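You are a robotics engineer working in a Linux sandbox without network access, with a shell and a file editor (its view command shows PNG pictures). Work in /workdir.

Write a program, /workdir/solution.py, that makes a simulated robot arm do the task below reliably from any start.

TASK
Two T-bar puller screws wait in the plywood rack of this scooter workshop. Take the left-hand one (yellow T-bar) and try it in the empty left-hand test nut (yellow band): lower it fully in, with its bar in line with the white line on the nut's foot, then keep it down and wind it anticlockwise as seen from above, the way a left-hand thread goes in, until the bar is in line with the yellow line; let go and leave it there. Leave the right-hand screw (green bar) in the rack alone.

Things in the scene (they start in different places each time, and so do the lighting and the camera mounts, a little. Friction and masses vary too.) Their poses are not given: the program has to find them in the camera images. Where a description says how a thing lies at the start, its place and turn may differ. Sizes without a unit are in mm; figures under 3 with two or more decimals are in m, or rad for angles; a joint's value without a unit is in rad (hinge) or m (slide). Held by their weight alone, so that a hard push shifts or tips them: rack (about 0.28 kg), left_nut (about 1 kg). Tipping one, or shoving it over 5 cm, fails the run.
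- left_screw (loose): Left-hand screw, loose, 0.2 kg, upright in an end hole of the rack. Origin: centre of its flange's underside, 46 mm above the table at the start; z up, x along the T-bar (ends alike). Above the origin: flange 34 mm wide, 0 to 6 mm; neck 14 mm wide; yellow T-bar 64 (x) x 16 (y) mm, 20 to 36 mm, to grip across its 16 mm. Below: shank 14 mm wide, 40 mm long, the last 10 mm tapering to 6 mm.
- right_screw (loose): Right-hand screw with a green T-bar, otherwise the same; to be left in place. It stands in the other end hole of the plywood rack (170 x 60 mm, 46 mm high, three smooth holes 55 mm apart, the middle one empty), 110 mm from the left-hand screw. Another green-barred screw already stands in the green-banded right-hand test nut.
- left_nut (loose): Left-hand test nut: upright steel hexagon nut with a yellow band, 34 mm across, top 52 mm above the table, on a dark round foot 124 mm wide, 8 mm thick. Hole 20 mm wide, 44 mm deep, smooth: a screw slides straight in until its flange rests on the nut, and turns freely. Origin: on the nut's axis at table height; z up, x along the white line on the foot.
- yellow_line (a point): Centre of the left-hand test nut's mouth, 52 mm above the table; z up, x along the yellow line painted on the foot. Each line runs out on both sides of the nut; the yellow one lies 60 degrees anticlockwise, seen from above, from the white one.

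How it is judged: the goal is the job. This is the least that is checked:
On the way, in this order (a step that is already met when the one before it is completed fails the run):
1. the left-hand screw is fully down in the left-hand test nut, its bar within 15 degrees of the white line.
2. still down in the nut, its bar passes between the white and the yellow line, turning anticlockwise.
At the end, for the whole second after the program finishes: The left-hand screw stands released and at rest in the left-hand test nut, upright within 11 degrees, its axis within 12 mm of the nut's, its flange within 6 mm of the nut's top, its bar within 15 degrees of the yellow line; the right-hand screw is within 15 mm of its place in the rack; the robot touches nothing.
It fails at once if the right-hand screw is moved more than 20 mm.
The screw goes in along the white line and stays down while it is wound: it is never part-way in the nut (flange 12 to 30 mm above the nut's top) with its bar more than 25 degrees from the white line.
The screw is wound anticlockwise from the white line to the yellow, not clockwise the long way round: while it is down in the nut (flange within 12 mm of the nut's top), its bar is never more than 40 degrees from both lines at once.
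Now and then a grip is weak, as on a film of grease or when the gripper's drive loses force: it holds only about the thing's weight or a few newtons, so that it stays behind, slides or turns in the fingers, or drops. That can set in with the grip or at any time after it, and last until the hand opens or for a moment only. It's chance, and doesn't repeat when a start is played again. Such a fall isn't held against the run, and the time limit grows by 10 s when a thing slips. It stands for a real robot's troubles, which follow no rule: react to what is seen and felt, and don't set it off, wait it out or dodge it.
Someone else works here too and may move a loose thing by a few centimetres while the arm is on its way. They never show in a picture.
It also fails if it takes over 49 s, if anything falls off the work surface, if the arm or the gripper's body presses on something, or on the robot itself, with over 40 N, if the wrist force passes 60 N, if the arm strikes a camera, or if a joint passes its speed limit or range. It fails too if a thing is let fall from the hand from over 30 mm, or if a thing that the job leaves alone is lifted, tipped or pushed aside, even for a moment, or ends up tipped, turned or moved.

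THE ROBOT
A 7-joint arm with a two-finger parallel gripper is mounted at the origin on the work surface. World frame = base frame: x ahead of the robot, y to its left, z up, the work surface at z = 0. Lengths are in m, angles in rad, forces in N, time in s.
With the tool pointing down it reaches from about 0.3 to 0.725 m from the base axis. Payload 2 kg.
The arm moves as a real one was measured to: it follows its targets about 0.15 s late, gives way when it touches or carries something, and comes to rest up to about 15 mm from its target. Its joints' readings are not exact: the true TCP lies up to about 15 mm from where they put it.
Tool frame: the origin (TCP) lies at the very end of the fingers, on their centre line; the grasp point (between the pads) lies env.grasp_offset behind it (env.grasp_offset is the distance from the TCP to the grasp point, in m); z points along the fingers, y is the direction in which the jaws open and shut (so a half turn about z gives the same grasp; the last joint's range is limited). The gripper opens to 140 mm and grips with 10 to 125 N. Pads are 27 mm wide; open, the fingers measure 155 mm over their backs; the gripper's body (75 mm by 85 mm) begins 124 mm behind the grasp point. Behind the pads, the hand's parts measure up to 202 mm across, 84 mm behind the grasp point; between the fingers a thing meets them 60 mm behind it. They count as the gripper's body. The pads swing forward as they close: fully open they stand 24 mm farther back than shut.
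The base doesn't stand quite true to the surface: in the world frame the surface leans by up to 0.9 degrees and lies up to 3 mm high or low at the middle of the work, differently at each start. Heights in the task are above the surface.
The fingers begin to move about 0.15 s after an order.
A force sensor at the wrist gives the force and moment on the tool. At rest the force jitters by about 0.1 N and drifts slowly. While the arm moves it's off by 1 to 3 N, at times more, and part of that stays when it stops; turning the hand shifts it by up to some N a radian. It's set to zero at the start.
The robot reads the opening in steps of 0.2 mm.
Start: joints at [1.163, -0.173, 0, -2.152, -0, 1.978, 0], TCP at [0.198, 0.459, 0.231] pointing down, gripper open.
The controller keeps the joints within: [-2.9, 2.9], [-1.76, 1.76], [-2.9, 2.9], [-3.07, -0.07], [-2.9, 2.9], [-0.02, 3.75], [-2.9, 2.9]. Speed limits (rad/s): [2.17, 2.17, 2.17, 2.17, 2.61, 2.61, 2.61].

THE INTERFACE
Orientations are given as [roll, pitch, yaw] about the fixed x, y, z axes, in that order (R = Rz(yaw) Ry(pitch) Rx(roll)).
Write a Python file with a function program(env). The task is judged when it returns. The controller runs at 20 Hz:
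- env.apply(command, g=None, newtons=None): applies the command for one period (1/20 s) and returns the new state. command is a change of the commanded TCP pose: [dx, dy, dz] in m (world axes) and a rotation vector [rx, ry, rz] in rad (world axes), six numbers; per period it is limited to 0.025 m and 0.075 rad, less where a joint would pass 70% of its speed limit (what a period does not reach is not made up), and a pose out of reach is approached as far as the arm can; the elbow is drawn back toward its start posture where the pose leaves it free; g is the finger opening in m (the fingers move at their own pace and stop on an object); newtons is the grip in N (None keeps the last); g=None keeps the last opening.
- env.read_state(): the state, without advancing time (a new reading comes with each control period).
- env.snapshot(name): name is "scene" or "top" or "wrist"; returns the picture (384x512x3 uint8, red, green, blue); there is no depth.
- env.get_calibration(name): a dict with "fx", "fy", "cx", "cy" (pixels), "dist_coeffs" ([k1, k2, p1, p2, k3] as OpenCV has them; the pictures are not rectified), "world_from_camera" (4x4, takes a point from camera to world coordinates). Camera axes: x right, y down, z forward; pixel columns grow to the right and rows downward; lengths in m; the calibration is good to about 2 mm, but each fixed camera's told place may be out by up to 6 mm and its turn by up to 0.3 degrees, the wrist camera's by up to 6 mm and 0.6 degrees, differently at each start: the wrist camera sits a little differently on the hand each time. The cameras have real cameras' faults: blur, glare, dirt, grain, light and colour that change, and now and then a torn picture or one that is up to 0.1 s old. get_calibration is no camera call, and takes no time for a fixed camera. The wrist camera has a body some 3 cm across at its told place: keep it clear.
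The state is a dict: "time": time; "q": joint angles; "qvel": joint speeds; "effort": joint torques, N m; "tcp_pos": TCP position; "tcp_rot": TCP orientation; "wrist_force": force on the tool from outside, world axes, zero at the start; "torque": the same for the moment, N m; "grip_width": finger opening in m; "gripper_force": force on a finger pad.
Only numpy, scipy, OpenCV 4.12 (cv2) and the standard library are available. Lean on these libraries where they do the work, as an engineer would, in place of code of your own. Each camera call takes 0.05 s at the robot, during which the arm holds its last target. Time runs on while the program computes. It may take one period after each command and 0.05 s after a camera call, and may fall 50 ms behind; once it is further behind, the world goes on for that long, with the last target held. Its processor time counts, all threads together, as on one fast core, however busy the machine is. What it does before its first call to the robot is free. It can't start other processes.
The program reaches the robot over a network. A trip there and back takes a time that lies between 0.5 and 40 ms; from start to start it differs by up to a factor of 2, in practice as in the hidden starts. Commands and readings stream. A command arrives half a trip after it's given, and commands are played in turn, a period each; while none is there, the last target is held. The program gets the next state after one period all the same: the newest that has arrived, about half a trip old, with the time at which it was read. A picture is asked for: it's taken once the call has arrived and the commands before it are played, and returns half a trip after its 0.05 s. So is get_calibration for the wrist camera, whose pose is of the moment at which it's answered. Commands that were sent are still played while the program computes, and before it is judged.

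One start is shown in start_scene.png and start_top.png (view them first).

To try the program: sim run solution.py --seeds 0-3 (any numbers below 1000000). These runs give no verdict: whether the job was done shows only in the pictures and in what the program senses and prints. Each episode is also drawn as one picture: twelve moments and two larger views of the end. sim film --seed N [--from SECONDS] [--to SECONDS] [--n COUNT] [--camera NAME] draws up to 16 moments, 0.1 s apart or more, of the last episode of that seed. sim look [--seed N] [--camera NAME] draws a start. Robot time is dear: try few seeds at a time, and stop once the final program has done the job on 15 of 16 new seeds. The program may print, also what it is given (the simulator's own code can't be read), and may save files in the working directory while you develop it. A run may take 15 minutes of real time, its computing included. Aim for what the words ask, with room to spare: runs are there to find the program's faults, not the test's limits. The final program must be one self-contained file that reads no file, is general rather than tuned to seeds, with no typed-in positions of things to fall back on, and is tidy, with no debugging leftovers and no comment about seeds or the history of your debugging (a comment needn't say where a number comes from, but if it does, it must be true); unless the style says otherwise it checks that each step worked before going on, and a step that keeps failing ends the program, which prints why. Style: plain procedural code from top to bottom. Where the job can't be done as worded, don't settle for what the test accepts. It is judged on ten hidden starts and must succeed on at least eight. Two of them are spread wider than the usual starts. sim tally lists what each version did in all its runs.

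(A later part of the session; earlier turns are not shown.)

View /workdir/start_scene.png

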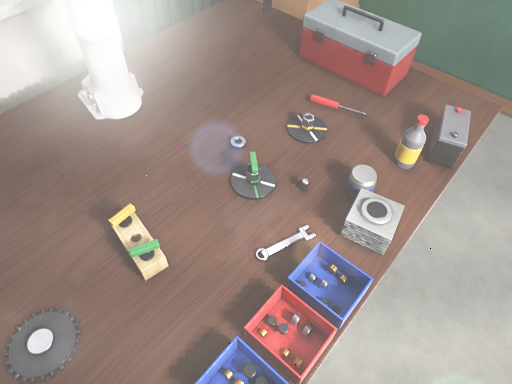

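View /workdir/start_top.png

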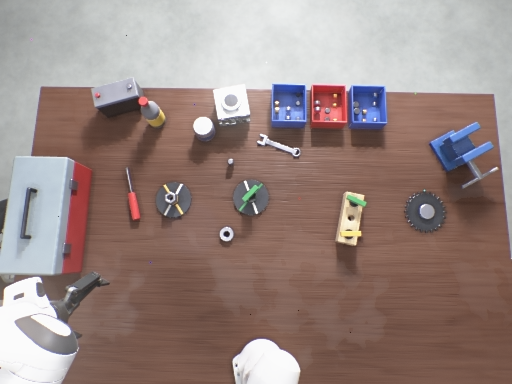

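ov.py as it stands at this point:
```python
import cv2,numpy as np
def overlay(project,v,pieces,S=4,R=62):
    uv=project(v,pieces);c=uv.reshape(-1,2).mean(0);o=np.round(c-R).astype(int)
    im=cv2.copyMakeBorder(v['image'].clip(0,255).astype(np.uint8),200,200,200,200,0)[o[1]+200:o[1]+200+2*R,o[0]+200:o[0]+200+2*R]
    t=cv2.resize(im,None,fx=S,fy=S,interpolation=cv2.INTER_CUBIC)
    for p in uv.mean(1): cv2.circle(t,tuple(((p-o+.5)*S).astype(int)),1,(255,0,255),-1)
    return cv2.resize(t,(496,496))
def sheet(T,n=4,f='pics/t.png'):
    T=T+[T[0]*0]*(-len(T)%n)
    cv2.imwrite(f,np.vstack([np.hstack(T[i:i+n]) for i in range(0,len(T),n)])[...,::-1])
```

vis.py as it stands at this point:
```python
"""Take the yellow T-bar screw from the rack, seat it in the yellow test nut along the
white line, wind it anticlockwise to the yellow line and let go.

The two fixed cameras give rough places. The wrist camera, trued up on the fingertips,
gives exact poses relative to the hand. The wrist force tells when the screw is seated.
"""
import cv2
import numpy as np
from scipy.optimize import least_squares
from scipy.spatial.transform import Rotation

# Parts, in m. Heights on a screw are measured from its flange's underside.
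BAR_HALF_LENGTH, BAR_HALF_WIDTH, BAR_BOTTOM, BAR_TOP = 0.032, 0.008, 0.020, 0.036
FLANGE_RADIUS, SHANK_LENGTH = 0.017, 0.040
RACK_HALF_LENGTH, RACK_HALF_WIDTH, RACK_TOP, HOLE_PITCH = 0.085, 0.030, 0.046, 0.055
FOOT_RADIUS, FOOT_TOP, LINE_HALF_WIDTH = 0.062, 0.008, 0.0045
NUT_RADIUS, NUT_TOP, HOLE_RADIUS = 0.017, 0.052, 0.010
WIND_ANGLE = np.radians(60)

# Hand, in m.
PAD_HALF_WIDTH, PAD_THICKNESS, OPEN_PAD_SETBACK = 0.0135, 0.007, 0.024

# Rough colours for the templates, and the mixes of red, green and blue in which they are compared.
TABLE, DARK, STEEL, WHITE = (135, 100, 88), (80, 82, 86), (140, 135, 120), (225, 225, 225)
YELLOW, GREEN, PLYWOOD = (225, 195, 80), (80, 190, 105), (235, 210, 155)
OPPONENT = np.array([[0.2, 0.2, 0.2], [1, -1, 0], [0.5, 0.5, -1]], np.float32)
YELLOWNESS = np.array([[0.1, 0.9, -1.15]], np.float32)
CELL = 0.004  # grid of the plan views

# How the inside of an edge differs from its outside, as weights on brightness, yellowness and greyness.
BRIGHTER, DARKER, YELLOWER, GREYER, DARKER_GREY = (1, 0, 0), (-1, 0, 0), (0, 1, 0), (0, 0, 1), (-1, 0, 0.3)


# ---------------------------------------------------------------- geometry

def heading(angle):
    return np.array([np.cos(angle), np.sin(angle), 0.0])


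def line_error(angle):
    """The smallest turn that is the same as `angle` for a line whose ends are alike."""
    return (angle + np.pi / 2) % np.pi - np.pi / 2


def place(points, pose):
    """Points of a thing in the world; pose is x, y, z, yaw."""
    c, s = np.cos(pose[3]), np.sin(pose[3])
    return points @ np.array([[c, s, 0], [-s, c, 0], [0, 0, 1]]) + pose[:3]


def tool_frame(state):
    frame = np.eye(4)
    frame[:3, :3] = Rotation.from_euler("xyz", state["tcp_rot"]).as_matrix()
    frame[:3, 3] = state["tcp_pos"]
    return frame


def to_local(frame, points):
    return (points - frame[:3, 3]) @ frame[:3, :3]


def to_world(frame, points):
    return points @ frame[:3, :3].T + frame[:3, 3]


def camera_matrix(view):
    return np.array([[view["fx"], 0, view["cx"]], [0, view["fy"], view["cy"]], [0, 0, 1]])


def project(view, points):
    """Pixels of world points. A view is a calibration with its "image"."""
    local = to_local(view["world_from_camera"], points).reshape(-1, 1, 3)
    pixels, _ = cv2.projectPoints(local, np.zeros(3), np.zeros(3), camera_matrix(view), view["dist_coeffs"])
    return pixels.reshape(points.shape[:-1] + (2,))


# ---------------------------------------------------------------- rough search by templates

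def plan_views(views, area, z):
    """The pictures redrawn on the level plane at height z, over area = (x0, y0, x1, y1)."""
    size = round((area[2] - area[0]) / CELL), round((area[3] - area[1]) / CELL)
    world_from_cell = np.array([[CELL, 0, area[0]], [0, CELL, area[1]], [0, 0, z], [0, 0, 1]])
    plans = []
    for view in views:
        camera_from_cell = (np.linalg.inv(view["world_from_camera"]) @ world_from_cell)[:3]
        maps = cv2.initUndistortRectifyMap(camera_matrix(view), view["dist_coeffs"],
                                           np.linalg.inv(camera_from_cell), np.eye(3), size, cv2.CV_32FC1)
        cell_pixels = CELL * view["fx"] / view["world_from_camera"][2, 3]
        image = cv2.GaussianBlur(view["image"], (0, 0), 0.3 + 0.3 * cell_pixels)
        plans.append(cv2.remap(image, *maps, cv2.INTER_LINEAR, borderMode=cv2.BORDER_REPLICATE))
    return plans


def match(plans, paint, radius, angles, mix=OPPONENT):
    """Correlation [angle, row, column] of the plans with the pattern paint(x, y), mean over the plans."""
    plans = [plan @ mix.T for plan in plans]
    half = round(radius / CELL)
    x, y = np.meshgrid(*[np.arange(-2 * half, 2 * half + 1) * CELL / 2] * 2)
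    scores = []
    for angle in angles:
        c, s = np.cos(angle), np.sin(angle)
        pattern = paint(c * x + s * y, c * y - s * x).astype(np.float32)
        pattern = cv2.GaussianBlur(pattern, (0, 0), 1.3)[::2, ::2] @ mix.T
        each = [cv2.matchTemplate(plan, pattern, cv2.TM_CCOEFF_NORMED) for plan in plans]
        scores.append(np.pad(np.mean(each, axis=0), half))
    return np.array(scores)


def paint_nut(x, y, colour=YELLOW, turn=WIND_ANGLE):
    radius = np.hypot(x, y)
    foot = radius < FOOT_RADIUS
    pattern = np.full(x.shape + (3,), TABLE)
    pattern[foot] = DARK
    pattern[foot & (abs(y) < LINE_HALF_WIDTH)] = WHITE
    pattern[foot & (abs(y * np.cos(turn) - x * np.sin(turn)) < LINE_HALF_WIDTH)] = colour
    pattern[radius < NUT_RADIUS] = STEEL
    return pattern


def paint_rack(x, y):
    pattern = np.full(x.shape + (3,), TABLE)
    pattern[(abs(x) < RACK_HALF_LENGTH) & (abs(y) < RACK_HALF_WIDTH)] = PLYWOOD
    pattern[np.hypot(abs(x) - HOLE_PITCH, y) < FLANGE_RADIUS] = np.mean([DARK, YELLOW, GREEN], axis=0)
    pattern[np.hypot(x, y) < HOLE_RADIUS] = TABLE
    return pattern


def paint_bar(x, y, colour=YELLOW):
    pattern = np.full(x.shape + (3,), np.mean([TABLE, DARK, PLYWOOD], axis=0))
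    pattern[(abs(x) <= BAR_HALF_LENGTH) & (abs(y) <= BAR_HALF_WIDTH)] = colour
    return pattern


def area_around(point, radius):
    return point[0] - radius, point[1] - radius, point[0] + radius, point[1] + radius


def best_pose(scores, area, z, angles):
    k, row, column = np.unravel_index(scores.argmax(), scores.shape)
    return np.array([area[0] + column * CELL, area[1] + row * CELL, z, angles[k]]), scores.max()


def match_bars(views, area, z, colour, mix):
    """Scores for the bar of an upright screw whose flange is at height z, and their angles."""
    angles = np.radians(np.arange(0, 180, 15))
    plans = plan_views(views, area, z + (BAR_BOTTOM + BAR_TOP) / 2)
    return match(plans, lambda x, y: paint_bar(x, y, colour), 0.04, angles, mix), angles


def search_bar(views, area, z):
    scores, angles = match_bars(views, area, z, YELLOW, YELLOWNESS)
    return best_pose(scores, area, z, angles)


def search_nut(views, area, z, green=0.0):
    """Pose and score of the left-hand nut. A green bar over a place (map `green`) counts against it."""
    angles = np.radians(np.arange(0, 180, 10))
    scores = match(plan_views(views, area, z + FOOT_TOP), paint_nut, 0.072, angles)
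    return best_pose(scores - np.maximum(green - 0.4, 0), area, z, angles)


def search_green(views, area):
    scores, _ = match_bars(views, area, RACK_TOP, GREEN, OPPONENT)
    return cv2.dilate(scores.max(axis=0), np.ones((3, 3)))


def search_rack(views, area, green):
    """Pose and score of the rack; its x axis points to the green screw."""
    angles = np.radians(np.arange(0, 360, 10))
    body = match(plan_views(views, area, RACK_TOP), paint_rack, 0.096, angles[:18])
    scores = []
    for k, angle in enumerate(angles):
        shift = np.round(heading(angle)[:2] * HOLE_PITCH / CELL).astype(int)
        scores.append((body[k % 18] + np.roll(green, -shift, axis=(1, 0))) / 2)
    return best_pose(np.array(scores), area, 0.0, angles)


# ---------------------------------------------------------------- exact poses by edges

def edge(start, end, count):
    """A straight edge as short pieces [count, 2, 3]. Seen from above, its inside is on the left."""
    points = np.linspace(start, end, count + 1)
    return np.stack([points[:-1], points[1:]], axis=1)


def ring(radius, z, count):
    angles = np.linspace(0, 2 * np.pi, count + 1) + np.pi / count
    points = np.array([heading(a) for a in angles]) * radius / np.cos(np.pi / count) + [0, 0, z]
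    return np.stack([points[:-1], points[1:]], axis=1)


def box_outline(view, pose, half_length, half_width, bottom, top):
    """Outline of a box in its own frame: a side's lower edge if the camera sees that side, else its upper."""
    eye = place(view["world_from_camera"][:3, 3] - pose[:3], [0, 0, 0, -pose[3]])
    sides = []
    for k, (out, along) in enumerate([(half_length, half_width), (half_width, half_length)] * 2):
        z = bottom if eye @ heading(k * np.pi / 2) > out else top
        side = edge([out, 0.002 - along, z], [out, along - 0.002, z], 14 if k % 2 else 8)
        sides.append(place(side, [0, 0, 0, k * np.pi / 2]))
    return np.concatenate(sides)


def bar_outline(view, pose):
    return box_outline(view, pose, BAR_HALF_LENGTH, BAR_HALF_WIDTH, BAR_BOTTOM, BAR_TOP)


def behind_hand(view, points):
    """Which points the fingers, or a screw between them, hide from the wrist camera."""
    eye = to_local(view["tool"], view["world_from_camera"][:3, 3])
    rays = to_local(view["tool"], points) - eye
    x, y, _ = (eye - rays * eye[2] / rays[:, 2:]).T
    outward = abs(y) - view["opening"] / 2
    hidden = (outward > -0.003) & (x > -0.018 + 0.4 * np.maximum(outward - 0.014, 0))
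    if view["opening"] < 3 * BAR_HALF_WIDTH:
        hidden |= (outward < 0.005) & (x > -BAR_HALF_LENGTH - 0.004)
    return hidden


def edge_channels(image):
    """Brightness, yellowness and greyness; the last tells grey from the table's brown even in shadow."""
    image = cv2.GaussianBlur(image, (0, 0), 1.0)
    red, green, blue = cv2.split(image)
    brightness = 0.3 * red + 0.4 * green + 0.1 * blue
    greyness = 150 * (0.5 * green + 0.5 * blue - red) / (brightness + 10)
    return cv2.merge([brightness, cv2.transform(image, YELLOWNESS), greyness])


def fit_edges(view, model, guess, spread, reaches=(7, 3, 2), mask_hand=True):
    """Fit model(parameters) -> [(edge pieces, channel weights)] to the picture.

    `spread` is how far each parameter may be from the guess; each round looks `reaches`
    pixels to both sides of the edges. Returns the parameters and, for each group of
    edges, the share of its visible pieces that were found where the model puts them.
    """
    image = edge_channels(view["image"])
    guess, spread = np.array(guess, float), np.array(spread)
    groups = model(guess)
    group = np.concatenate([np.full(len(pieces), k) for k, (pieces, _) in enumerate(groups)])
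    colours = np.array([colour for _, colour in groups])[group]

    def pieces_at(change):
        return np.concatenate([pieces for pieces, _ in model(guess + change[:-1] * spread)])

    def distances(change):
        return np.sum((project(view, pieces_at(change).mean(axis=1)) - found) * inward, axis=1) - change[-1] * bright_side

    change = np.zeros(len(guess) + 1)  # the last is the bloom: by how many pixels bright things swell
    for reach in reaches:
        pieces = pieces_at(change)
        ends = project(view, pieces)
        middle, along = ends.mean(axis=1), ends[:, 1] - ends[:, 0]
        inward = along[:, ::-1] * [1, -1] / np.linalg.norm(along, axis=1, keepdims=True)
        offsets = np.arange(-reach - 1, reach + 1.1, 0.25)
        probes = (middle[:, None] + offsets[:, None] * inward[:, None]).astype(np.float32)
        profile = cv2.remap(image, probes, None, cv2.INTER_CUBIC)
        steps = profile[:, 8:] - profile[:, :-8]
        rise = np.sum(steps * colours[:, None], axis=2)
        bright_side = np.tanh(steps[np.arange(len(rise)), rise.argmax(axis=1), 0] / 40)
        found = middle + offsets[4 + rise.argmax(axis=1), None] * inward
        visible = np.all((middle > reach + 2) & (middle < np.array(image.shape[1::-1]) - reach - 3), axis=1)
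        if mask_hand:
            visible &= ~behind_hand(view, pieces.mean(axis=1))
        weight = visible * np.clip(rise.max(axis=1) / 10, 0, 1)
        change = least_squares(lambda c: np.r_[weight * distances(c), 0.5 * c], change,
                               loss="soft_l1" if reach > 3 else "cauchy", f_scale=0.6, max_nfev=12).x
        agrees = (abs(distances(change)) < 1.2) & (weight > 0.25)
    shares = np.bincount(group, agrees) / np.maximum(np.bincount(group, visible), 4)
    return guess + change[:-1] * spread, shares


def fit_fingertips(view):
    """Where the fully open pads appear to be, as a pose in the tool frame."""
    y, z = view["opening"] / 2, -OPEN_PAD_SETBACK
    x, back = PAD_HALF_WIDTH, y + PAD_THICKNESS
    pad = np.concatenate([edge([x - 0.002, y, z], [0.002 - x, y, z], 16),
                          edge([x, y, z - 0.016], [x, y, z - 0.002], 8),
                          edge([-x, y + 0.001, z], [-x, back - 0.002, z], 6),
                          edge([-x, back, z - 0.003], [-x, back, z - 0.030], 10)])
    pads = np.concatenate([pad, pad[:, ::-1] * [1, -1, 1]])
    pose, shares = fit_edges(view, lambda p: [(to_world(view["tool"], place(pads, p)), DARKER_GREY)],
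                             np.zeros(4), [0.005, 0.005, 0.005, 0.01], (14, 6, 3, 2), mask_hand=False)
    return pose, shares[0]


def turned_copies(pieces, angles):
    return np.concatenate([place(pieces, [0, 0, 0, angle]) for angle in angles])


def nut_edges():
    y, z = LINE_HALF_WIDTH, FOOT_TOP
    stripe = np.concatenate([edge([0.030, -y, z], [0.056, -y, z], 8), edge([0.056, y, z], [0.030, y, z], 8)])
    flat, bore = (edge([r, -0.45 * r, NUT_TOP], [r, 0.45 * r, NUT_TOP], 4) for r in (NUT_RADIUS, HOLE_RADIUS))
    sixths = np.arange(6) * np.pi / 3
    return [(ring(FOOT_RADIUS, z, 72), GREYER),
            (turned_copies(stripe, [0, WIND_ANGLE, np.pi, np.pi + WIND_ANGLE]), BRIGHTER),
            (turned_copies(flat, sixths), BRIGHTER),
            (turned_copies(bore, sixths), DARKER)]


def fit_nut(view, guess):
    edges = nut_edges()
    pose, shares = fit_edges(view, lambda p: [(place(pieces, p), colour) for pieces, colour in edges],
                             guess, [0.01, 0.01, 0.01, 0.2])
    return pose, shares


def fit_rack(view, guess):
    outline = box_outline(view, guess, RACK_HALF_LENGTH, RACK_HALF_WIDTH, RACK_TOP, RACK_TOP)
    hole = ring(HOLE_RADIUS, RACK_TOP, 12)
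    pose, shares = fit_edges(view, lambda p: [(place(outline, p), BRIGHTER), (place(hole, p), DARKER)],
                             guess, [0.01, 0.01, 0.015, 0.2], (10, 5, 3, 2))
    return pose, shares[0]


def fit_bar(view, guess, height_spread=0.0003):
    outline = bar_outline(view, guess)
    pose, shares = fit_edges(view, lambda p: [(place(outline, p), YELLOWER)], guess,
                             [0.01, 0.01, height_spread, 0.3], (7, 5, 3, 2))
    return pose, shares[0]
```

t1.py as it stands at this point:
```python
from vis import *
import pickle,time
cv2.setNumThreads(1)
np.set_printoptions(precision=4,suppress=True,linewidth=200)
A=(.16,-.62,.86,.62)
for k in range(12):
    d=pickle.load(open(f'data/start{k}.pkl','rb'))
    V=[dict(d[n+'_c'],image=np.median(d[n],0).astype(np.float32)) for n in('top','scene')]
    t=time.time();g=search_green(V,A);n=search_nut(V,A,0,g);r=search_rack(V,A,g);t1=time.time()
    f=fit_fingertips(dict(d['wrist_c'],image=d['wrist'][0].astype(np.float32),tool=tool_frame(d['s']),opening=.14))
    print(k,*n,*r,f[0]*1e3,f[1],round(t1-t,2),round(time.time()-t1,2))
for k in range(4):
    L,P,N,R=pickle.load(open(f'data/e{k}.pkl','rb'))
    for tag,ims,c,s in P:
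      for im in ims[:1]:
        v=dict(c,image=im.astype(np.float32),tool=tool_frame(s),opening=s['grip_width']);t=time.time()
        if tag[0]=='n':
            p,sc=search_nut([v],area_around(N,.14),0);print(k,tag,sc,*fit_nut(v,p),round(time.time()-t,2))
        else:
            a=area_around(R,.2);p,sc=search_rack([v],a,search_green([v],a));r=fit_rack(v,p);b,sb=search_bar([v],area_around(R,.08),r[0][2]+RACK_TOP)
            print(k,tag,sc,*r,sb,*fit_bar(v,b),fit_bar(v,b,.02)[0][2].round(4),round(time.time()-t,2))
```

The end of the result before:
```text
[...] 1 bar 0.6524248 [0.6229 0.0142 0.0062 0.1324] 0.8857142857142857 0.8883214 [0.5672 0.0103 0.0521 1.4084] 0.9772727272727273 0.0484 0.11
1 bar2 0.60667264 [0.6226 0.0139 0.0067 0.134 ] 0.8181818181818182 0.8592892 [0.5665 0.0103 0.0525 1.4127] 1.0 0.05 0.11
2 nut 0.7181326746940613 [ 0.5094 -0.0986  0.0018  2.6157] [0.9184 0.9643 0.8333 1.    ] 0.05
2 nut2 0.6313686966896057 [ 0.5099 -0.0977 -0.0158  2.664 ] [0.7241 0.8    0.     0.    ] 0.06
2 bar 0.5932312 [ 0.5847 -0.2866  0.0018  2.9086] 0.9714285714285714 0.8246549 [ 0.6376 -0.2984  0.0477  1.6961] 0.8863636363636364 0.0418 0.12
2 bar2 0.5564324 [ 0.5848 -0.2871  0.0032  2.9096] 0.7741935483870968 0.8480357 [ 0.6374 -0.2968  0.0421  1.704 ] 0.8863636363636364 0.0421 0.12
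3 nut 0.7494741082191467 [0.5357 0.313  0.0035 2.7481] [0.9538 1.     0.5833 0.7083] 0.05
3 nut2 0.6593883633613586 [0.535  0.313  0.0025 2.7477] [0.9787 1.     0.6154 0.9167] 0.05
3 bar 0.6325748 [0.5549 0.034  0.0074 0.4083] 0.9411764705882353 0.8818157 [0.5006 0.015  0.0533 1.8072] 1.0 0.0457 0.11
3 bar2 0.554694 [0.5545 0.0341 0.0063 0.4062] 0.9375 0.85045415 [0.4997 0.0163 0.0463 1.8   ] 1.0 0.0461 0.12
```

```bash
cd /workdir; python3 - <<'E'
import pickle,numpy as np,cv2
from vis import *
L,P,N,R=pickle.load(open('data/e0.pkl','rb'));print(R)
T=[]
for p in P[2:]:
    im=p[1][0].astype(np.float32);c=edge_channels(im)
    T.append(np.hstack([im[130:270,200:400]]+[np.repeat(x[130:270,200:400,None],3,2) for x in(c[...,1]*3+100,im[...,2])]))
im=cv2.blur(P[2][1][0],(3,3))
for u,v in((255,190),(255,222),(255,168),(235,170),(280,195),(330,205),(255,250),(268,190)):print(u,v,im[v,u])
cv2.imwrite('pics/t.png',cv2.resize(np.vstack(T).clip(0,255).astype(np.uint8),None,fx=2,fy=2)[...,::-1])
E
```

View /workdir/pics/t.png

```text
(np.float64(0.6160000000000004), np.float64(0.20000000000000073), np.float64(160.0), np.int64(90), np.float32(0.5254156), np.float32(0.42430174))
255 190 [255 255 217]
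255 222 [255 255 224]
255 168 [255 255 197]
235 170 [255 255 253]
280 195 [241 225 183]
330 205 [255 255 253]
255 250 [216 171 145]
268 190 [106 105  99]
```

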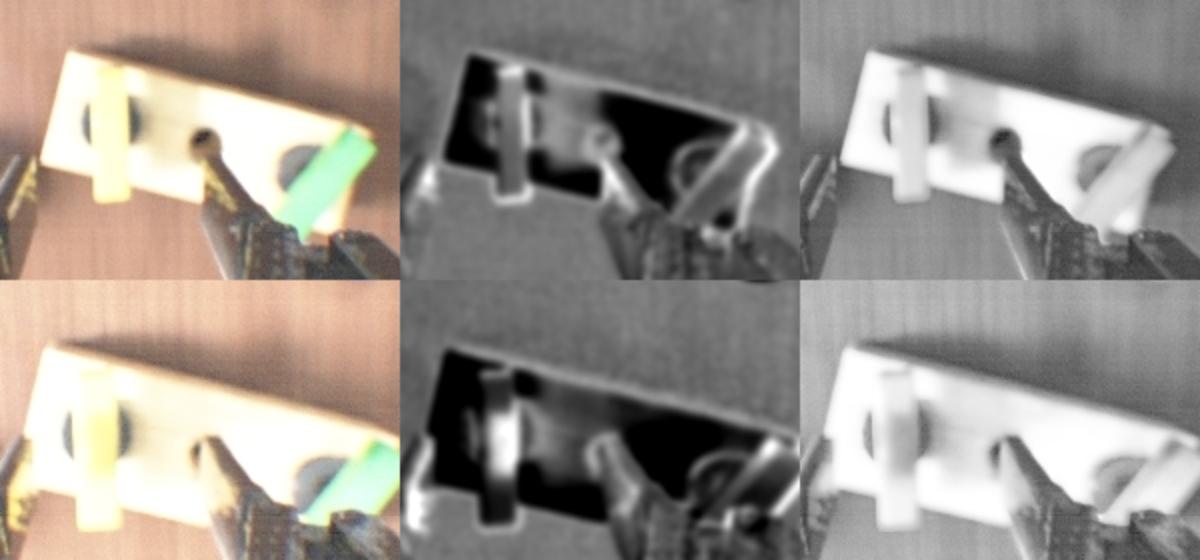

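```bash
cd /workdir; python3 - <<'E'
s=open('vis.py').read()
def rep(a,b):
    global s
    assert s.count(a)==1,a
    s=s.replace(a,b)
rep("[[0.1, 0.9, -1.15]]","[[0.1, 1.3, -1.0]]")
rep('''np.mean([TABLE, DARK, PLYWOOD], axis=0))
''','''np.mean([TABLE, PLYWOOD], axis=0))
    pattern[np.hypot(x, y) < FLANGE_RADIUS] = DARK
''')
rep('''0.0135, 0.007, 0.024
''','''0.0135, 0.007, 0.024
OPENING = 0.050  # around the bar
GRIP_HEIGHT = 0.014  # fingertips above the flange's underside
GRIP_NEWTONS = 80

# Motion. A goal is x, y, z, yaw and pitch of the TCP; with no pitch the tool points down.
PERIOD, LAG_PERIODS = 0.05, 4
CARRY_HEIGHT = 0.175  # the shank's tip clears the other screws
WORK_AREA = (0.16, -0.62, 0.86, 0.62)  # the arm's reach ahead of its base, and room for the templates
TRIES = 4
''')
s+='''

def fit_held_screw(view, guess):
    """The screw's origin in the tool frame, from the top of its bar between the pads."""
    half = np.concatenate([edge([BAR_HALF_LENGTH, -0.005, 0], [BAR_HALF_LENGTH, 0.005, 0], 10),
                           edge([0.030, BAR_HALF_WIDTH, 0], [0.018, BAR_HALF_WIDTH, 0], 6),
                           edge([0.018, -BAR_HALF_WIDTH, 0], [0.030, -BAR_HALF_WIDTH, 0], 6)])
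    near, far = (place(half, [0, 0, BAR_TOP, angle]) * [1, -1, -1] for angle in (np.pi, 0))
    origin, shares = fit_edges(view, lambda p: [(to_world(view["tool"], end + p), YELLOWER) for end in (near, far[:10])],
                               guess, [0.005, 0.002, 0.005], (14, 6, 3, 2), mask_hand=False)
    return origin, shares
'''
open('vis.py','w').write(s)
E
python3 t1.py | grep bar
cat > act.py <<'E'


# ---------------------------------------------------------------- the arm

def orientation(goal):
    return Rotation.from_euler("xyz", [np.pi, goal[4], goal[3]])


def goal_at(position, yaw, pitch=0.0):
    return np.r_[position[:3], yaw, pitch]


def up(height):
    return np.array([0, 0, height, 0, 0])


def connect(env):
    state = env.read_state()
    goal = goal_at(state["tcp_pos"], state["tcp_rot"][2])
    return {"env": env, "state": state, "goals": [goal] * (LAG_PERIODS + 1), "trim": np.zeros(6),
            "sent": (goal[:3], orientation(goal))}


def step(arm, goal=None, trim_axes=(1, 1, 1), opening=None):
    """One period toward `goal`. At low speed an integral trim takes out what friction and sag leave."""
    goal = arm["goals"][-1] if goal is None else goal
    arm["goals"] = arm["goals"][1:] + [goal.copy()]
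    due, state = arm["goals"][0], arm["state"]
    turn = orientation(due) * Rotation.from_euler("xyz", state["tcp_rot"]).inv()
    arm["error"] = np.r_[due[:3] - state["tcp_pos"], turn.as_rotvec()]
    if np.linalg.norm((goal - due)[:3]) < 0.016:
        gain = 0.15 * np.r_[trim_axes, 0.7, 0.7, abs(goal[3] - due[3]) < 0.03]
        limit = np.repeat([0.02, 0.06], 3)
        arm["trim"] = np.clip(arm["trim"] + gain * np.clip(arm["error"], -limit / 4, limit / 4), -limit, limit)
    else:
        arm["trim"] *= 0.8
    position = goal[:3] + arm["trim"][:3]
    rotation = Rotation.from_rotvec(arm["trim"][3:]) * orientation(goal)
    command = np.r_[position - arm["sent"][0], (rotation * arm["sent"][1].inv()).as_rotvec()]
    arm["sent"] = position, rotation
    arm["state"] = arm["env"].apply(command, opening, GRIP_NEWTONS)


def move(arm, goal, speed=0.25, turn_rate=0.85, **options):
    """A smooth straight move; the speeds are means."""
    start = arm["goals"][-1]
    way = goal - start
    length = np.linalg.norm(way[:3])
    seconds = max(length / speed, np.linalg.norm(way[3:]) / turn_rate, 2.2 * np.sqrt(length), 0.15)
    count = int(np.ceil(seconds / PERIOD))
    for k in range(1, count + 1):
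        step(arm, start + way * (1 - np.cos(np.pi * k / count)) / 2, **options)


def wait(arm, seconds, **options):
    for _ in range(round(seconds / PERIOD)):
        step(arm, **options)


def settle(arm, tolerance=0.0012, seconds=1.5):
    """Hold the goal until the arm is there and nearly still."""
    wait(arm, LAG_PERIODS * PERIOD)
    calm = 0
    for _ in range(round(seconds / PERIOD)):
        before = arm["state"]["tcp_pos"]
        step(arm)
        still = np.linalg.norm(arm["state"]["tcp_pos"] - before) < 0.0004
        calm = calm + 1 if still and np.linalg.norm(arm["error"][:3] * [1, 1, 0.5]) < tolerance else 0
        if calm == 2:
            return


def hand_yaw(line, position, near, wind=0.0):
    """The yaw along `line` that is closest to `near` and leaves the last joint room, also to wind on."""
    bearing = np.arctan2(position[1], position[0])
    options = bearing + line_error(line - bearing) + np.pi * np.arange(-1, 2)
    options = options[(abs(options - bearing) < 2.1) & (abs(options + wind - bearing) < 2.1)]
    return options[np.argmin(abs(options - near))]


def holding(arm):
    return abs(arm["state"]["grip_width"] - 2 * BAR_HALF_WIDTH) < 0.004


def set_fingers(arm, opening):
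    """Open or close, and wait until the fingers stop."""
    wait(arm, 0.3, opening=opening, trim_axes=(0, 0, 0))
    for _ in range(20):
        before = arm["state"]["grip_width"]
        wait(arm, 0.1, trim_axes=(0, 0, 0))
        if abs(arm["state"]["grip_width"] - before) < 0.0005:
            return


# ---------------------------------------------------------------- looking

def picture(env, name, count):
    """The median of some pictures, which has less grain and no tear."""
    return np.median([env.snapshot(name) for _ in range(count)], axis=0).astype(np.float32)


def fixed_views(env):
    return [dict(env.get_calibration(name), image=picture(env, name, 3)) for name in ("top", "scene")]


def wrist_view(arm, count=3):
    image = picture(arm["env"], "wrist", count)
    arm["state"] = arm["env"].read_state()
    tool = tool_frame(arm["state"])
    return dict(arm["lens"], image=image, tool=tool, opening=arm["state"]["grip_width"],
                world_from_camera=tool @ arm["tool_from_camera"])


def true_up_wrist_camera(arm):
    """Shift the camera's told place so that it sees the open pads where they are."""
    arm["lens"] = arm["env"].get_calibration("wrist")
    arm["tool_from_camera"] = np.linalg.inv(tool_frame(arm["env"].read_state())) @ arm["lens"]["world_from_camera"]
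    for _ in range(2):
        pose, share = fit_fingertips(wrist_view(arm))
        if share > 0.6 and np.linalg.norm(pose[:3]) < 0.013:
            arm["tool_from_camera"][:3, 3] -= pose[:3]
            return
    print("The fingertips are not clear in the picture; using the wrist camera's told place.")


def survey(env):
    """Rough poses of the rack and the nut."""
    for _ in range(TRIES):
        views = fixed_views(env)
        green = search_green(views, WORK_AREA)
        rack, rack_score = search_rack(views, WORK_AREA, green)
        nut, nut_score = search_nut(views, WORK_AREA, 0.0, green)
        if min(rack_score, nut_score) > 0.25:
            return rack, nut
    return None, None


def look_at(arm, position, yaw, height, **options):
    """Stand where the camera, rather than the fingers, is over `position`."""
    move(arm, goal_at([*position[:2], height] + 0.04 * heading(yaw), yaw), **options)
    settle(arm, 0.01)


def see_screw_in_rack(arm, rack):
    """Exact poses of the rack and of the yellow screw; the screw is None unless it stands in its hole."""
    for _ in range(2):
        view = wrist_view(arm)
        area = area_around(rack, 0.17)
        rough, _ = search_rack([view], area, search_green([view], area))
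        fitted, rack_share = fit_rack(view, rough)
        hole = place(np.array([-HOLE_PITCH, 0, RACK_TOP]), fitted)
        rough, score = search_bar([view], area_around(hole, 0.052), hole[2])
        screw, share = fit_bar(view, rough)
        if rack_share > 0.5 and share > 0.55 and score > 0.3:
            return fitted, screw
    return rack, None


def see_nut(view, nut):
    rough, score = search_nut([view], area_around(nut, 0.16), nut[2])
    fitted, shares = fit_nut(view, rough)
    return fitted if score > 0.25 and shares[:2].min() > 0.45 else None


def see_screw_in_nut(arm, nut):
    """Exact poses of the nut and of the yellow screw; the screw is None unless it stands in the nut."""
    for _ in range(2):
        view = wrist_view(arm)
        fitted = see_nut(view, nut)
        nut = nut if fitted is None else fitted
        rough, score = search_bar([view], area_around(nut, 0.052), nut[2] + NUT_TOP)
        screw, share = fit_bar(view, rough)
        if share > 0.6 and score > 0.3:
            return nut, screw
    return nut, None


# ---------------------------------------------------------------- the job's steps

def grip_screw(arm, screw):
    """Come down on an upright screw and grip its bar."""
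    yaw = hand_yaw(screw[3], screw, arm["goals"][-1][3])
    move(arm, goal_at(screw, yaw) + up(BAR_TOP + 0.012), opening=OPENING)
    settle(arm, 0.003)
    closer, share = fit_bar(wrist_view(arm), screw)
    if share > 0.55:
        screw = closer
    move(arm, goal_at(screw, yaw + line_error(screw[3] - yaw)) + up(GRIP_HEIGHT), speed=0.045)
    settle(arm)
    set_fingers(arm, 0.0)
    return holding(arm)


def lift_screw(arm):
    move(arm, arm["goals"][-1] + up(SHANK_LENGTH + 0.005), speed=0.05)
    move(arm, arm["goals"][-1] + up(CARRY_HEIGHT - arm["goals"][-1][2]))
    return holding(arm)


def seat_goal(nut, held, yaw):
    """The goal at which the held screw's flange rests on the nut."""
    goal = goal_at(nut, yaw) + up(NUT_TOP)
    goal[:3] -= orientation(goal).apply(held)
    return goal


def give_way(force):
    """A small sideways shift away from a contact."""
    size = np.linalg.norm(force[:2])
    return np.r_[force[:2] / max(size, 1) * np.clip(size - 2, 0, 4) * 0.00012, 0, 0, 0]


def lower_screw(arm, seat):
    """Lower the screw until it is stopped; True if that is with its flange on the seat."""
    rest = arm["state"]["wrist_force"]
    goal = arm["goals"][-1]
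    while holding(arm) and goal[2] > seat[2] - 0.035:
        force = arm["state"]["wrist_force"] - rest
        before = arm["state"]["tcp_pos"][2]
        near_seat = before - seat[2] < 0.014
        if force[2] > (4 if near_seat else 12):
            step(arm, goal + up(before - 0.001 - goal[2]), trim_axes=(0, 0, 0))
            wait(arm, 0.3, trim_axes=(1, 1, 0))
            return near_seat
        goal = goal + give_way(force) - up(PERIOD * (0.022 if near_seat else 0.035))
        step(arm, goal, trim_axes=(1, 1, 0))
    return False


def insert_screw(arm, nut):
    """Carry the held screw to the nut and seat it along the white line. Returns the nut's pose and success."""
    held = np.array([0, 0, GRIP_HEIGHT])
    for _ in range(TRIES):
        yaw = hand_yaw(nut[3], nut, arm["goals"][-1][3], WIND_ANGLE)
        look_at(arm, nut, yaw, CARRY_HEIGHT)
        if not holding(arm):
            break
        view = wrist_view(arm)
        fitted = see_nut(view, nut)
        if fitted is None:
            print("The nut is not clear in the picture.")
            continue
        nut = fitted
        origin, shares = fit_held_screw(view, held)
        if shares[0] > 0.6:
            held = origin
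        seat = seat_goal(nut, held, yaw + line_error(nut[3] - yaw))
        move(arm, seat + up(SHANK_LENGTH + 0.015))
        settle(arm)
        if lower_screw(arm, seat):
            return nut, True
        print("The screw did not go down into the nut.")
        if not lift_screw(arm):
            break
    return nut, False


def turn_screw(arm, nut, line):
    """Keep the screw down and turn it about the nut's axis until its bar lies along `line`."""
    start = arm["goals"][-1]
    angle = line_error(line - start[3])
    position = place(start[:3] - nut[:3], np.r_[nut[:3], angle])
    move(arm, goal_at(position, start[3] + angle), turn_rate=0.6, trim_axes=(0.5, 0.5, 0))
    wait(arm, 0.5, trim_axes=(0.5, 0.5, 0))


def let_go(arm):
    set_fingers(arm, OPENING)
    move(arm, arm["goals"][-1] + up(0.05))


def program(env):
    cv2.setNumThreads(1)
    arm = connect(env)
    true_up_wrist_camera(arm)
    rack, nut = survey(env)
    for _ in range(TRIES):
        white = hand_yaw(nut[3], nut, np.arctan2(nut[1], nut[0]), WIND_ANGLE)
        look_at(arm, rack - np.r_[0.02 * heading(rack[3]), 0], hand_yaw(rack[3] + np.pi / 2, rack, white + 0.3), 0.15, opening=OPENING)
        rack, screw = see_screw_in_rack(arm, rack)
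        if screw is None:
            print("no screw")
            fixed_views(env)
            return
        if not (grip_screw(arm, screw) and lift_screw(arm)):
            let_go(arm)
            continue
        nut, seated = insert_screw(arm, nut)
        if seated:
            break
    turn_screw(arm, nut, nut[3] + WIND_ANGLE)
    let_go(arm)
    look_at(arm, nut, arm["goals"][-1][3], 0.15)
    nut, screw = see_screw_in_nut(arm, nut)
    print("end", screw is not None and (screw[:2] - nut[:2], np.degrees(line_error(screw[3] - nut[3] - WIND_ANGLE))))
E
cat > dbg_tail.py <<'E'

import pickle as _pk, traceback as _tb
np.set_printoptions(precision=4,suppress=True,linewidth=200)
_program=program;_L={'s':[],'calls':[]}
class _Env:
    def __init__(s,e): s.e=e;s.grasp_offset=e.grasp_offset;s.t=0
    def __getattr__(s,n): return getattr(s.e,n)
    def apply(s,c,g=None,n=None):
        r=s.e.apply(c,g,n);_L['s'].append((c,g,r));s.t=r['time'];s.r=r;return r
def _wrap(n,E,keep):
    f=globals()[n]
    def w(*a,**k):
        r=f(*a,**k)
        if keep:
            z=lambda v:dict(v,image=v['image'].astype(np.uint8))
            _L['calls'].append((n,E.t,[z(v) for v in a[0]] if isinstance(a[0],list) else z(a[0]),a[1:],r));print(f'{E.t:.1f}',n,*[np.round(x,4) for x in r])
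        else: print(f'{E.t:.1f}',n,r,E.r['tcp_pos'],'err',(a[0]['error']*1e3).round(1),'F',E.r['wrist_force'].round(1),round(E.r['grip_width'],4),round(E.r['gripper_force']))
        return r
    globals()[n]=w
def program(env):
    E=_Env(env)
    for n in list(globals()):
        if n.startswith(('fit_','search_')) and n not in('fit_edges','search_green'): _wrap(n,E,1)
    for n in('grip_screw','lift_screw','lower_screw','turn_screw'): _wrap(n,E,0)
    key=int(abs(env.get_calibration('top')['world_from_camera'][0,3])*1e7)%100000
    print('log',key)
    try: _program(E)
    finally:
        with open(f'data/r{key}.pkl','wb') as f: _pk.dump(_L,f)
E
cat > mk.sh <<'E'
cat vis.py act.py > solution.py; cat solution.py dbg_tail.py > dbg.py
E
sh mk.sh; sim run dbg.py --seeds 0-1
```

```text
0 bar 0.4086583 [0.5665 0.2196 0.0105 2.8715] 0.9090909090909091 0.5205073 [0.6189 0.2052 0.0565 1.5894] 0.7954545454545454 0.0768 0.12
0 bar2 0.28165752 [0.5914 0.2549 0.0204 4.8358] 0.32142857142857145 0.44058698 [0.6182 0.2218 0.0664 1.574 ] 0.45454545454545453 -0.0299 0.15
1 bar 0.63828695 [0.6229 0.0142 0.0062 0.1324] 0.8857142857142857 0.6440067 [0.5673 0.0105 0.052  1.4166] 1.0 0.0812 0.14
1 bar2 0.5878633 [0.6226 0.0139 0.0067 0.134 ] 0.8181818181818182 0.64529026 [0.5669 0.0119 0.0472 1.4169] 1.0 0.081 0.14
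2 bar 0.5757427 [ 0.5847 -0.2866  0.0018  2.9086] 0.9714285714285714 0.64640754 [ 0.6379 -0.2989  0.0478  1.6876] 0.7727272727272727 0.0528 0.14
2 bar2 0.5454452 [ 0.5848 -0.2871  0.0032  2.9096] 0.7741935483870968 0.6651506 [ 0.6377 -0.2964  0.0407  1.6967] 0.7727272727272727 0.0612 0.14
3 bar 0.6226747 [0.5549 0.034  0.0074 0.4083] 0.9411764705882353 0.6267223 [0.5012 0.0141 0.0533 1.8014] 0.8181818181818182 0.0393 0.13
3 bar2 0.5285191 [0.5545 0.0341 0.006  0.4063] 0.9375 0.6551656 [0.4997 0.0187 0.0393 1.8002] 1.0 0.0394 0.13
seed 0: ran (42.44 s, 1.24 s of it while the program computed)
  peaks (forces smoothed over 0.04 s; joint_speed as a share of its limit): {'wrist_N': 15.34, 'joint_speed': 0.39}
  printed:
    log 99165
    0.0 fit_fingertips [ 0.0021 -0.0024 -0.0017 -0.004 ] 0.9375
    0.0 search_rack [0.564  0.22   0.     2.7925] 0.5227
    0.0 search_nut [ 0.524  -0.008   0.      0.3491] 0.6469
    4.0 search_rack [0.566  0.222  0.     2.7925] 0.4054
    4.0 fit_rack [0.5702 0.2186 0.0105 2.8692] 0.9091
    4.0 search_bar [0.6192 0.2038 0.0565 1.5708] 0.3506
    4.0 fit_bar [0.6216 0.203  0.0566 1.5795] 0.5909
    5.8 fit_bar [0.6188 0.2031 0.0565 1.5486] 0.6591
    9.1 grip_screw True [0.6204 0.2039 0.0711] err [-1.7 -0.9 -0.6 -2.6  7.7 -0.3] F [-0.4  0.   0.1] 0.0124 80
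    10.5 lift_screw True [0.6217 0.206  0.1574] err [-2.4 -2.4  8.9 -5.8  6.1 -1.8] F [-0.2 -0.  -1.2] 0.0124 80
    12.6 search_nut [ 0.536  -0.012   0.      0.3491] 0.5059
    12.6 fit_nut [ 0.5374 -0.0118 -0.0002  0.2989] [0.9655 0.8889 0.8947 0.9583]
    12.6 fit_held_screw [-0.0046  0.0002  0.0057] [0.6364 1.    ]
    17.1 lower_screw False [ 0.5418 -0.0107  0.0741] err [-1.1  0.8 -1.3  1.4 -1.7  0.9] F [-2.2 -0.4  1.3] 0.0124 80
    The screw did not go down into the nut.
    18.6 lift_screw True [ 0.5473 -0.0081  0.1577] err [-6.2 -1.7  8.7 -5.2 24.3 -1. ] F [ 0.5 -0.1 -1.2] 0.0124 80
    19.8 search_nut [ 0.5454 -0.0118 -0.0002  0.3491] 0.5489
    19.8 fit_nut [ 0.5478 -0.0115 -0.0006  0.3055] [0.9661 0.9574 0.8333 0.875 ]
    19.8 fit_held_screw [-0.0044  0.0003  0.0055] [0.9091 1.    ]
    23.3 lower_screw False [ 0.5514 -0.0097  0.0743] err [ 0.5 -0.1 -1.3 -0.  -3.4 -5.2] F [-1.7 -0.1 -2.3] 0.0124 80
    The screw did not go down into the nut.
    24.8 lift_screw True [ 0.56   -0.0096  0.1577] err [-8.2 -0.2  8.8 -1.5 26.1 -4.8] F [ 0.5 -0.4 -1.3] 0.0124 80
    26.0 search_nut [ 0.5598 -0.0115 -0.0006  0.3491] 0.5246
    26.0 fit_nut [ 0.5631 -0.012  -0.0008  0.3089] [0.9821 1.     0.8889 0.9   ]
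    26.0 fit_held_screw [-0.0049  0.0004  0.0044] [0.9091 1.    ]
    29.4 lower_screw False [ 0.5683 -0.0104  0.0745] err [-0.8  0.3 -1.3 -1.6  0.1 -2.2] F [-1.7  0.  -1.5] 0.0124 80
    The screw did not go down into the nut.
    30.9 lift_screw True [ 0.5755 -0.01    0.1579] err [-7.8 -0.1  8.7 -0.7 26.  -4.3] F [ 0.7 -0.1 -1.4] 0.0124 80
    32.1 search_nut [ 0.5751 -0.012  -0.0008  0.3491] 0.5311
    32.1 fit_nut [ 0.5778 -0.0127  0.0002  0.3178] [0.9643 0.8723 0.8889 1.    ]
    32.1 fit_held_screw [-0.0048  0.0004  0.0046] [0.9091 1.    ]
    36.5 lower_screw False [ 0.5809 -0.0109  0.0746] err [ 0.3  0.  -1.4 -0.8 -2.5 -2.9] F [-1.2 -0.1 -0.9] 0.0124 80
    The screw did not go down into the nut.
    37.9 lift_screw True [ 0.5885 -0.0108  0.1579] err [-7.2 -0.   8.7 -0.7 21.3 -3.1] F [ 1.1 -0.9 -1.3] 0.0124 80
    40.0 search_rack [0.5682 0.2206 0.     2.7925] 0.4328
    40.0 fit_rack [0.5713 0.2169 0.0095 2.8695] 0.9773
    40.0 search_bar [0.6283 0.2061 0.0555 2.3562] 0.3177
    40.0 fit_bar [0.6218 0.213  0.0555 2.4872] 0.3182
    40.0 search_rack [0.5682 0.2206 0.     2.7925] 0.4346
    40.0 fit_rack [0.5709 0.2177 0.0092 2.8697] 0.9773
    40.0 search_bar [0.6279 0.207  0.0552 2.3562] 0.3187
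    40.0 fit_bar [0.6213 0.2148 0.0552 2.5395] 0.2955
    no screw
seed 1: ran (39.48 s, 1.15 s of it while the program computed)
  peaks (forces smoothed over 0.04 s; joint_speed as a share of its limit): {'wrist_N': 25.04, 'joint_speed': 0.45}
  printed:
    log 36501
    0.0 fit_fingertips [ 0.002   0.0029 -0.0003 -0.0019] 0.9875
    0.0 search_rack [0.612  0.016  0.     0.1745] 0.5396
    0.0 search_nut [0.628  0.224  0.     2.9671] 0.5995
    5.3 search_rack [0.618  0.014  0.     0.1745] 0.6786
    5.3 fit_rack [0.6162 0.0146 0.0062 0.1335] 0.9318
    5.3 search_bar [0.5617 0.0073 0.0522 1.309 ] 0.6741
    5.3 fit_bar [0.5616 0.0071 0.0523 1.4144] 1.0
    7.3 fit_bar [0.5609 0.0029 0.0391 1.4152] 1.0
    10.8 grip_screw False [0.5631 0.003  0.0539] err [-2.8 -0.1 -1.  -0.2  8.6 -2.3] F [-1.2  1.  -2.2] 0.0271 79
    13.2 search_rack [0.6182 0.0126 0.     0.1745] 0.6799
    13.2 fit_rack [0.6162 0.0141 0.0066 0.1376] 0.9318
    13.2 search_bar [0.5617 0.0065 0.0526 1.309 ] 0.6755
    13.2 fit_bar [0.5622 0.0061 0.0527 1.4244] 0.9773
    15.3 fit_bar [0.5616 0.0019 0.0378 1.4187] 1.0
    17.4 grip_screw False [0.5637 0.0015 0.0527] err [-2.   0.5 -0.9  1.5  8.2  2.8] F [-1.   1.   2.6] 0.0274 81
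    19.8 search_rack [0.6182 0.0121 0.     0.1745] 0.6804
    19.8 fit_rack [0.6175 0.0139 0.0064 0.1408] 0.9545
    19.8 search_bar [0.563  0.0062 0.0524 1.309 ] 0.6736
    19.8 fit_bar [0.5636 0.0056 0.0524 1.4209] 0.9773
    21.4 fit_bar [0.5629 0.0012 0.0341 1.4168] 1.0
    24.9 grip_screw False [0.5644 0.001  0.0523] err [-1.5  0.1 -4.2  0.3  6.7  3.9] F [-4.   2.1 19.3] 0.0275 81
    27.4 search_rack [0.6195 0.0119 0.     0.1745] 0.6804
    27.4 fit_rack [0.6181 0.0136 0.0065 0.1444] 0.9545
    27.4 search_bar [0.5637 0.0057 0.0525 1.309 ] 0.6743
    27.4 fit_bar [0.564  0.0054 0.0525 1.424 ] 0.9773
    28.9 fit_bar [0.5635 0.0011 0.0346 1.4145] 1.0
    32.5 grip_screw False [0.5651 0.0009 0.0523] err [-1.6  0.1 -3.7  0.2  6.8  0.9] F [-2.9  2.3 16.3] 0.0275 83
    34.8 turn_screw None [0.4546 0.0643 0.0968] err [  3.7   2.    1.7   9.  -20.  -18.7] F [-0.3  1.3  0.1] 0.05 0
    37.5 search_nut [0.632  0.228  0.     2.9671] 0.6854
    37.5 fit_nut [0.6315 0.2265 0.0016 3.0501] [0.9583 1.     0.9167 1.    ]
    37.5 search_bar [0.6275 0.2145 0.0536 0.7854] 0.4341
    37.5 fit_bar [0.6285 0.2123 0.0536 0.6381] 0.4318
    37.5 search_nut [0.6315 0.2265 0.0016 2.9671] 0.6936
    37.5 fit_nut [0.6315 0.2266 0.0015 3.0514] [0.9444 1.     0.9167 1.    ]
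    37.5 search_bar [0.6195 0.2146 0.0535 1.309 ] 0.4312
    37.5 fit_bar [0.6202 0.2172 0.0535 1.2337] 0.5
    end False
seed 0 drawn, picture: /workdir/pics/film_22_0.png
seed 1 drawn, picture: /workdir/pics/film_22_1.png
2 run
```

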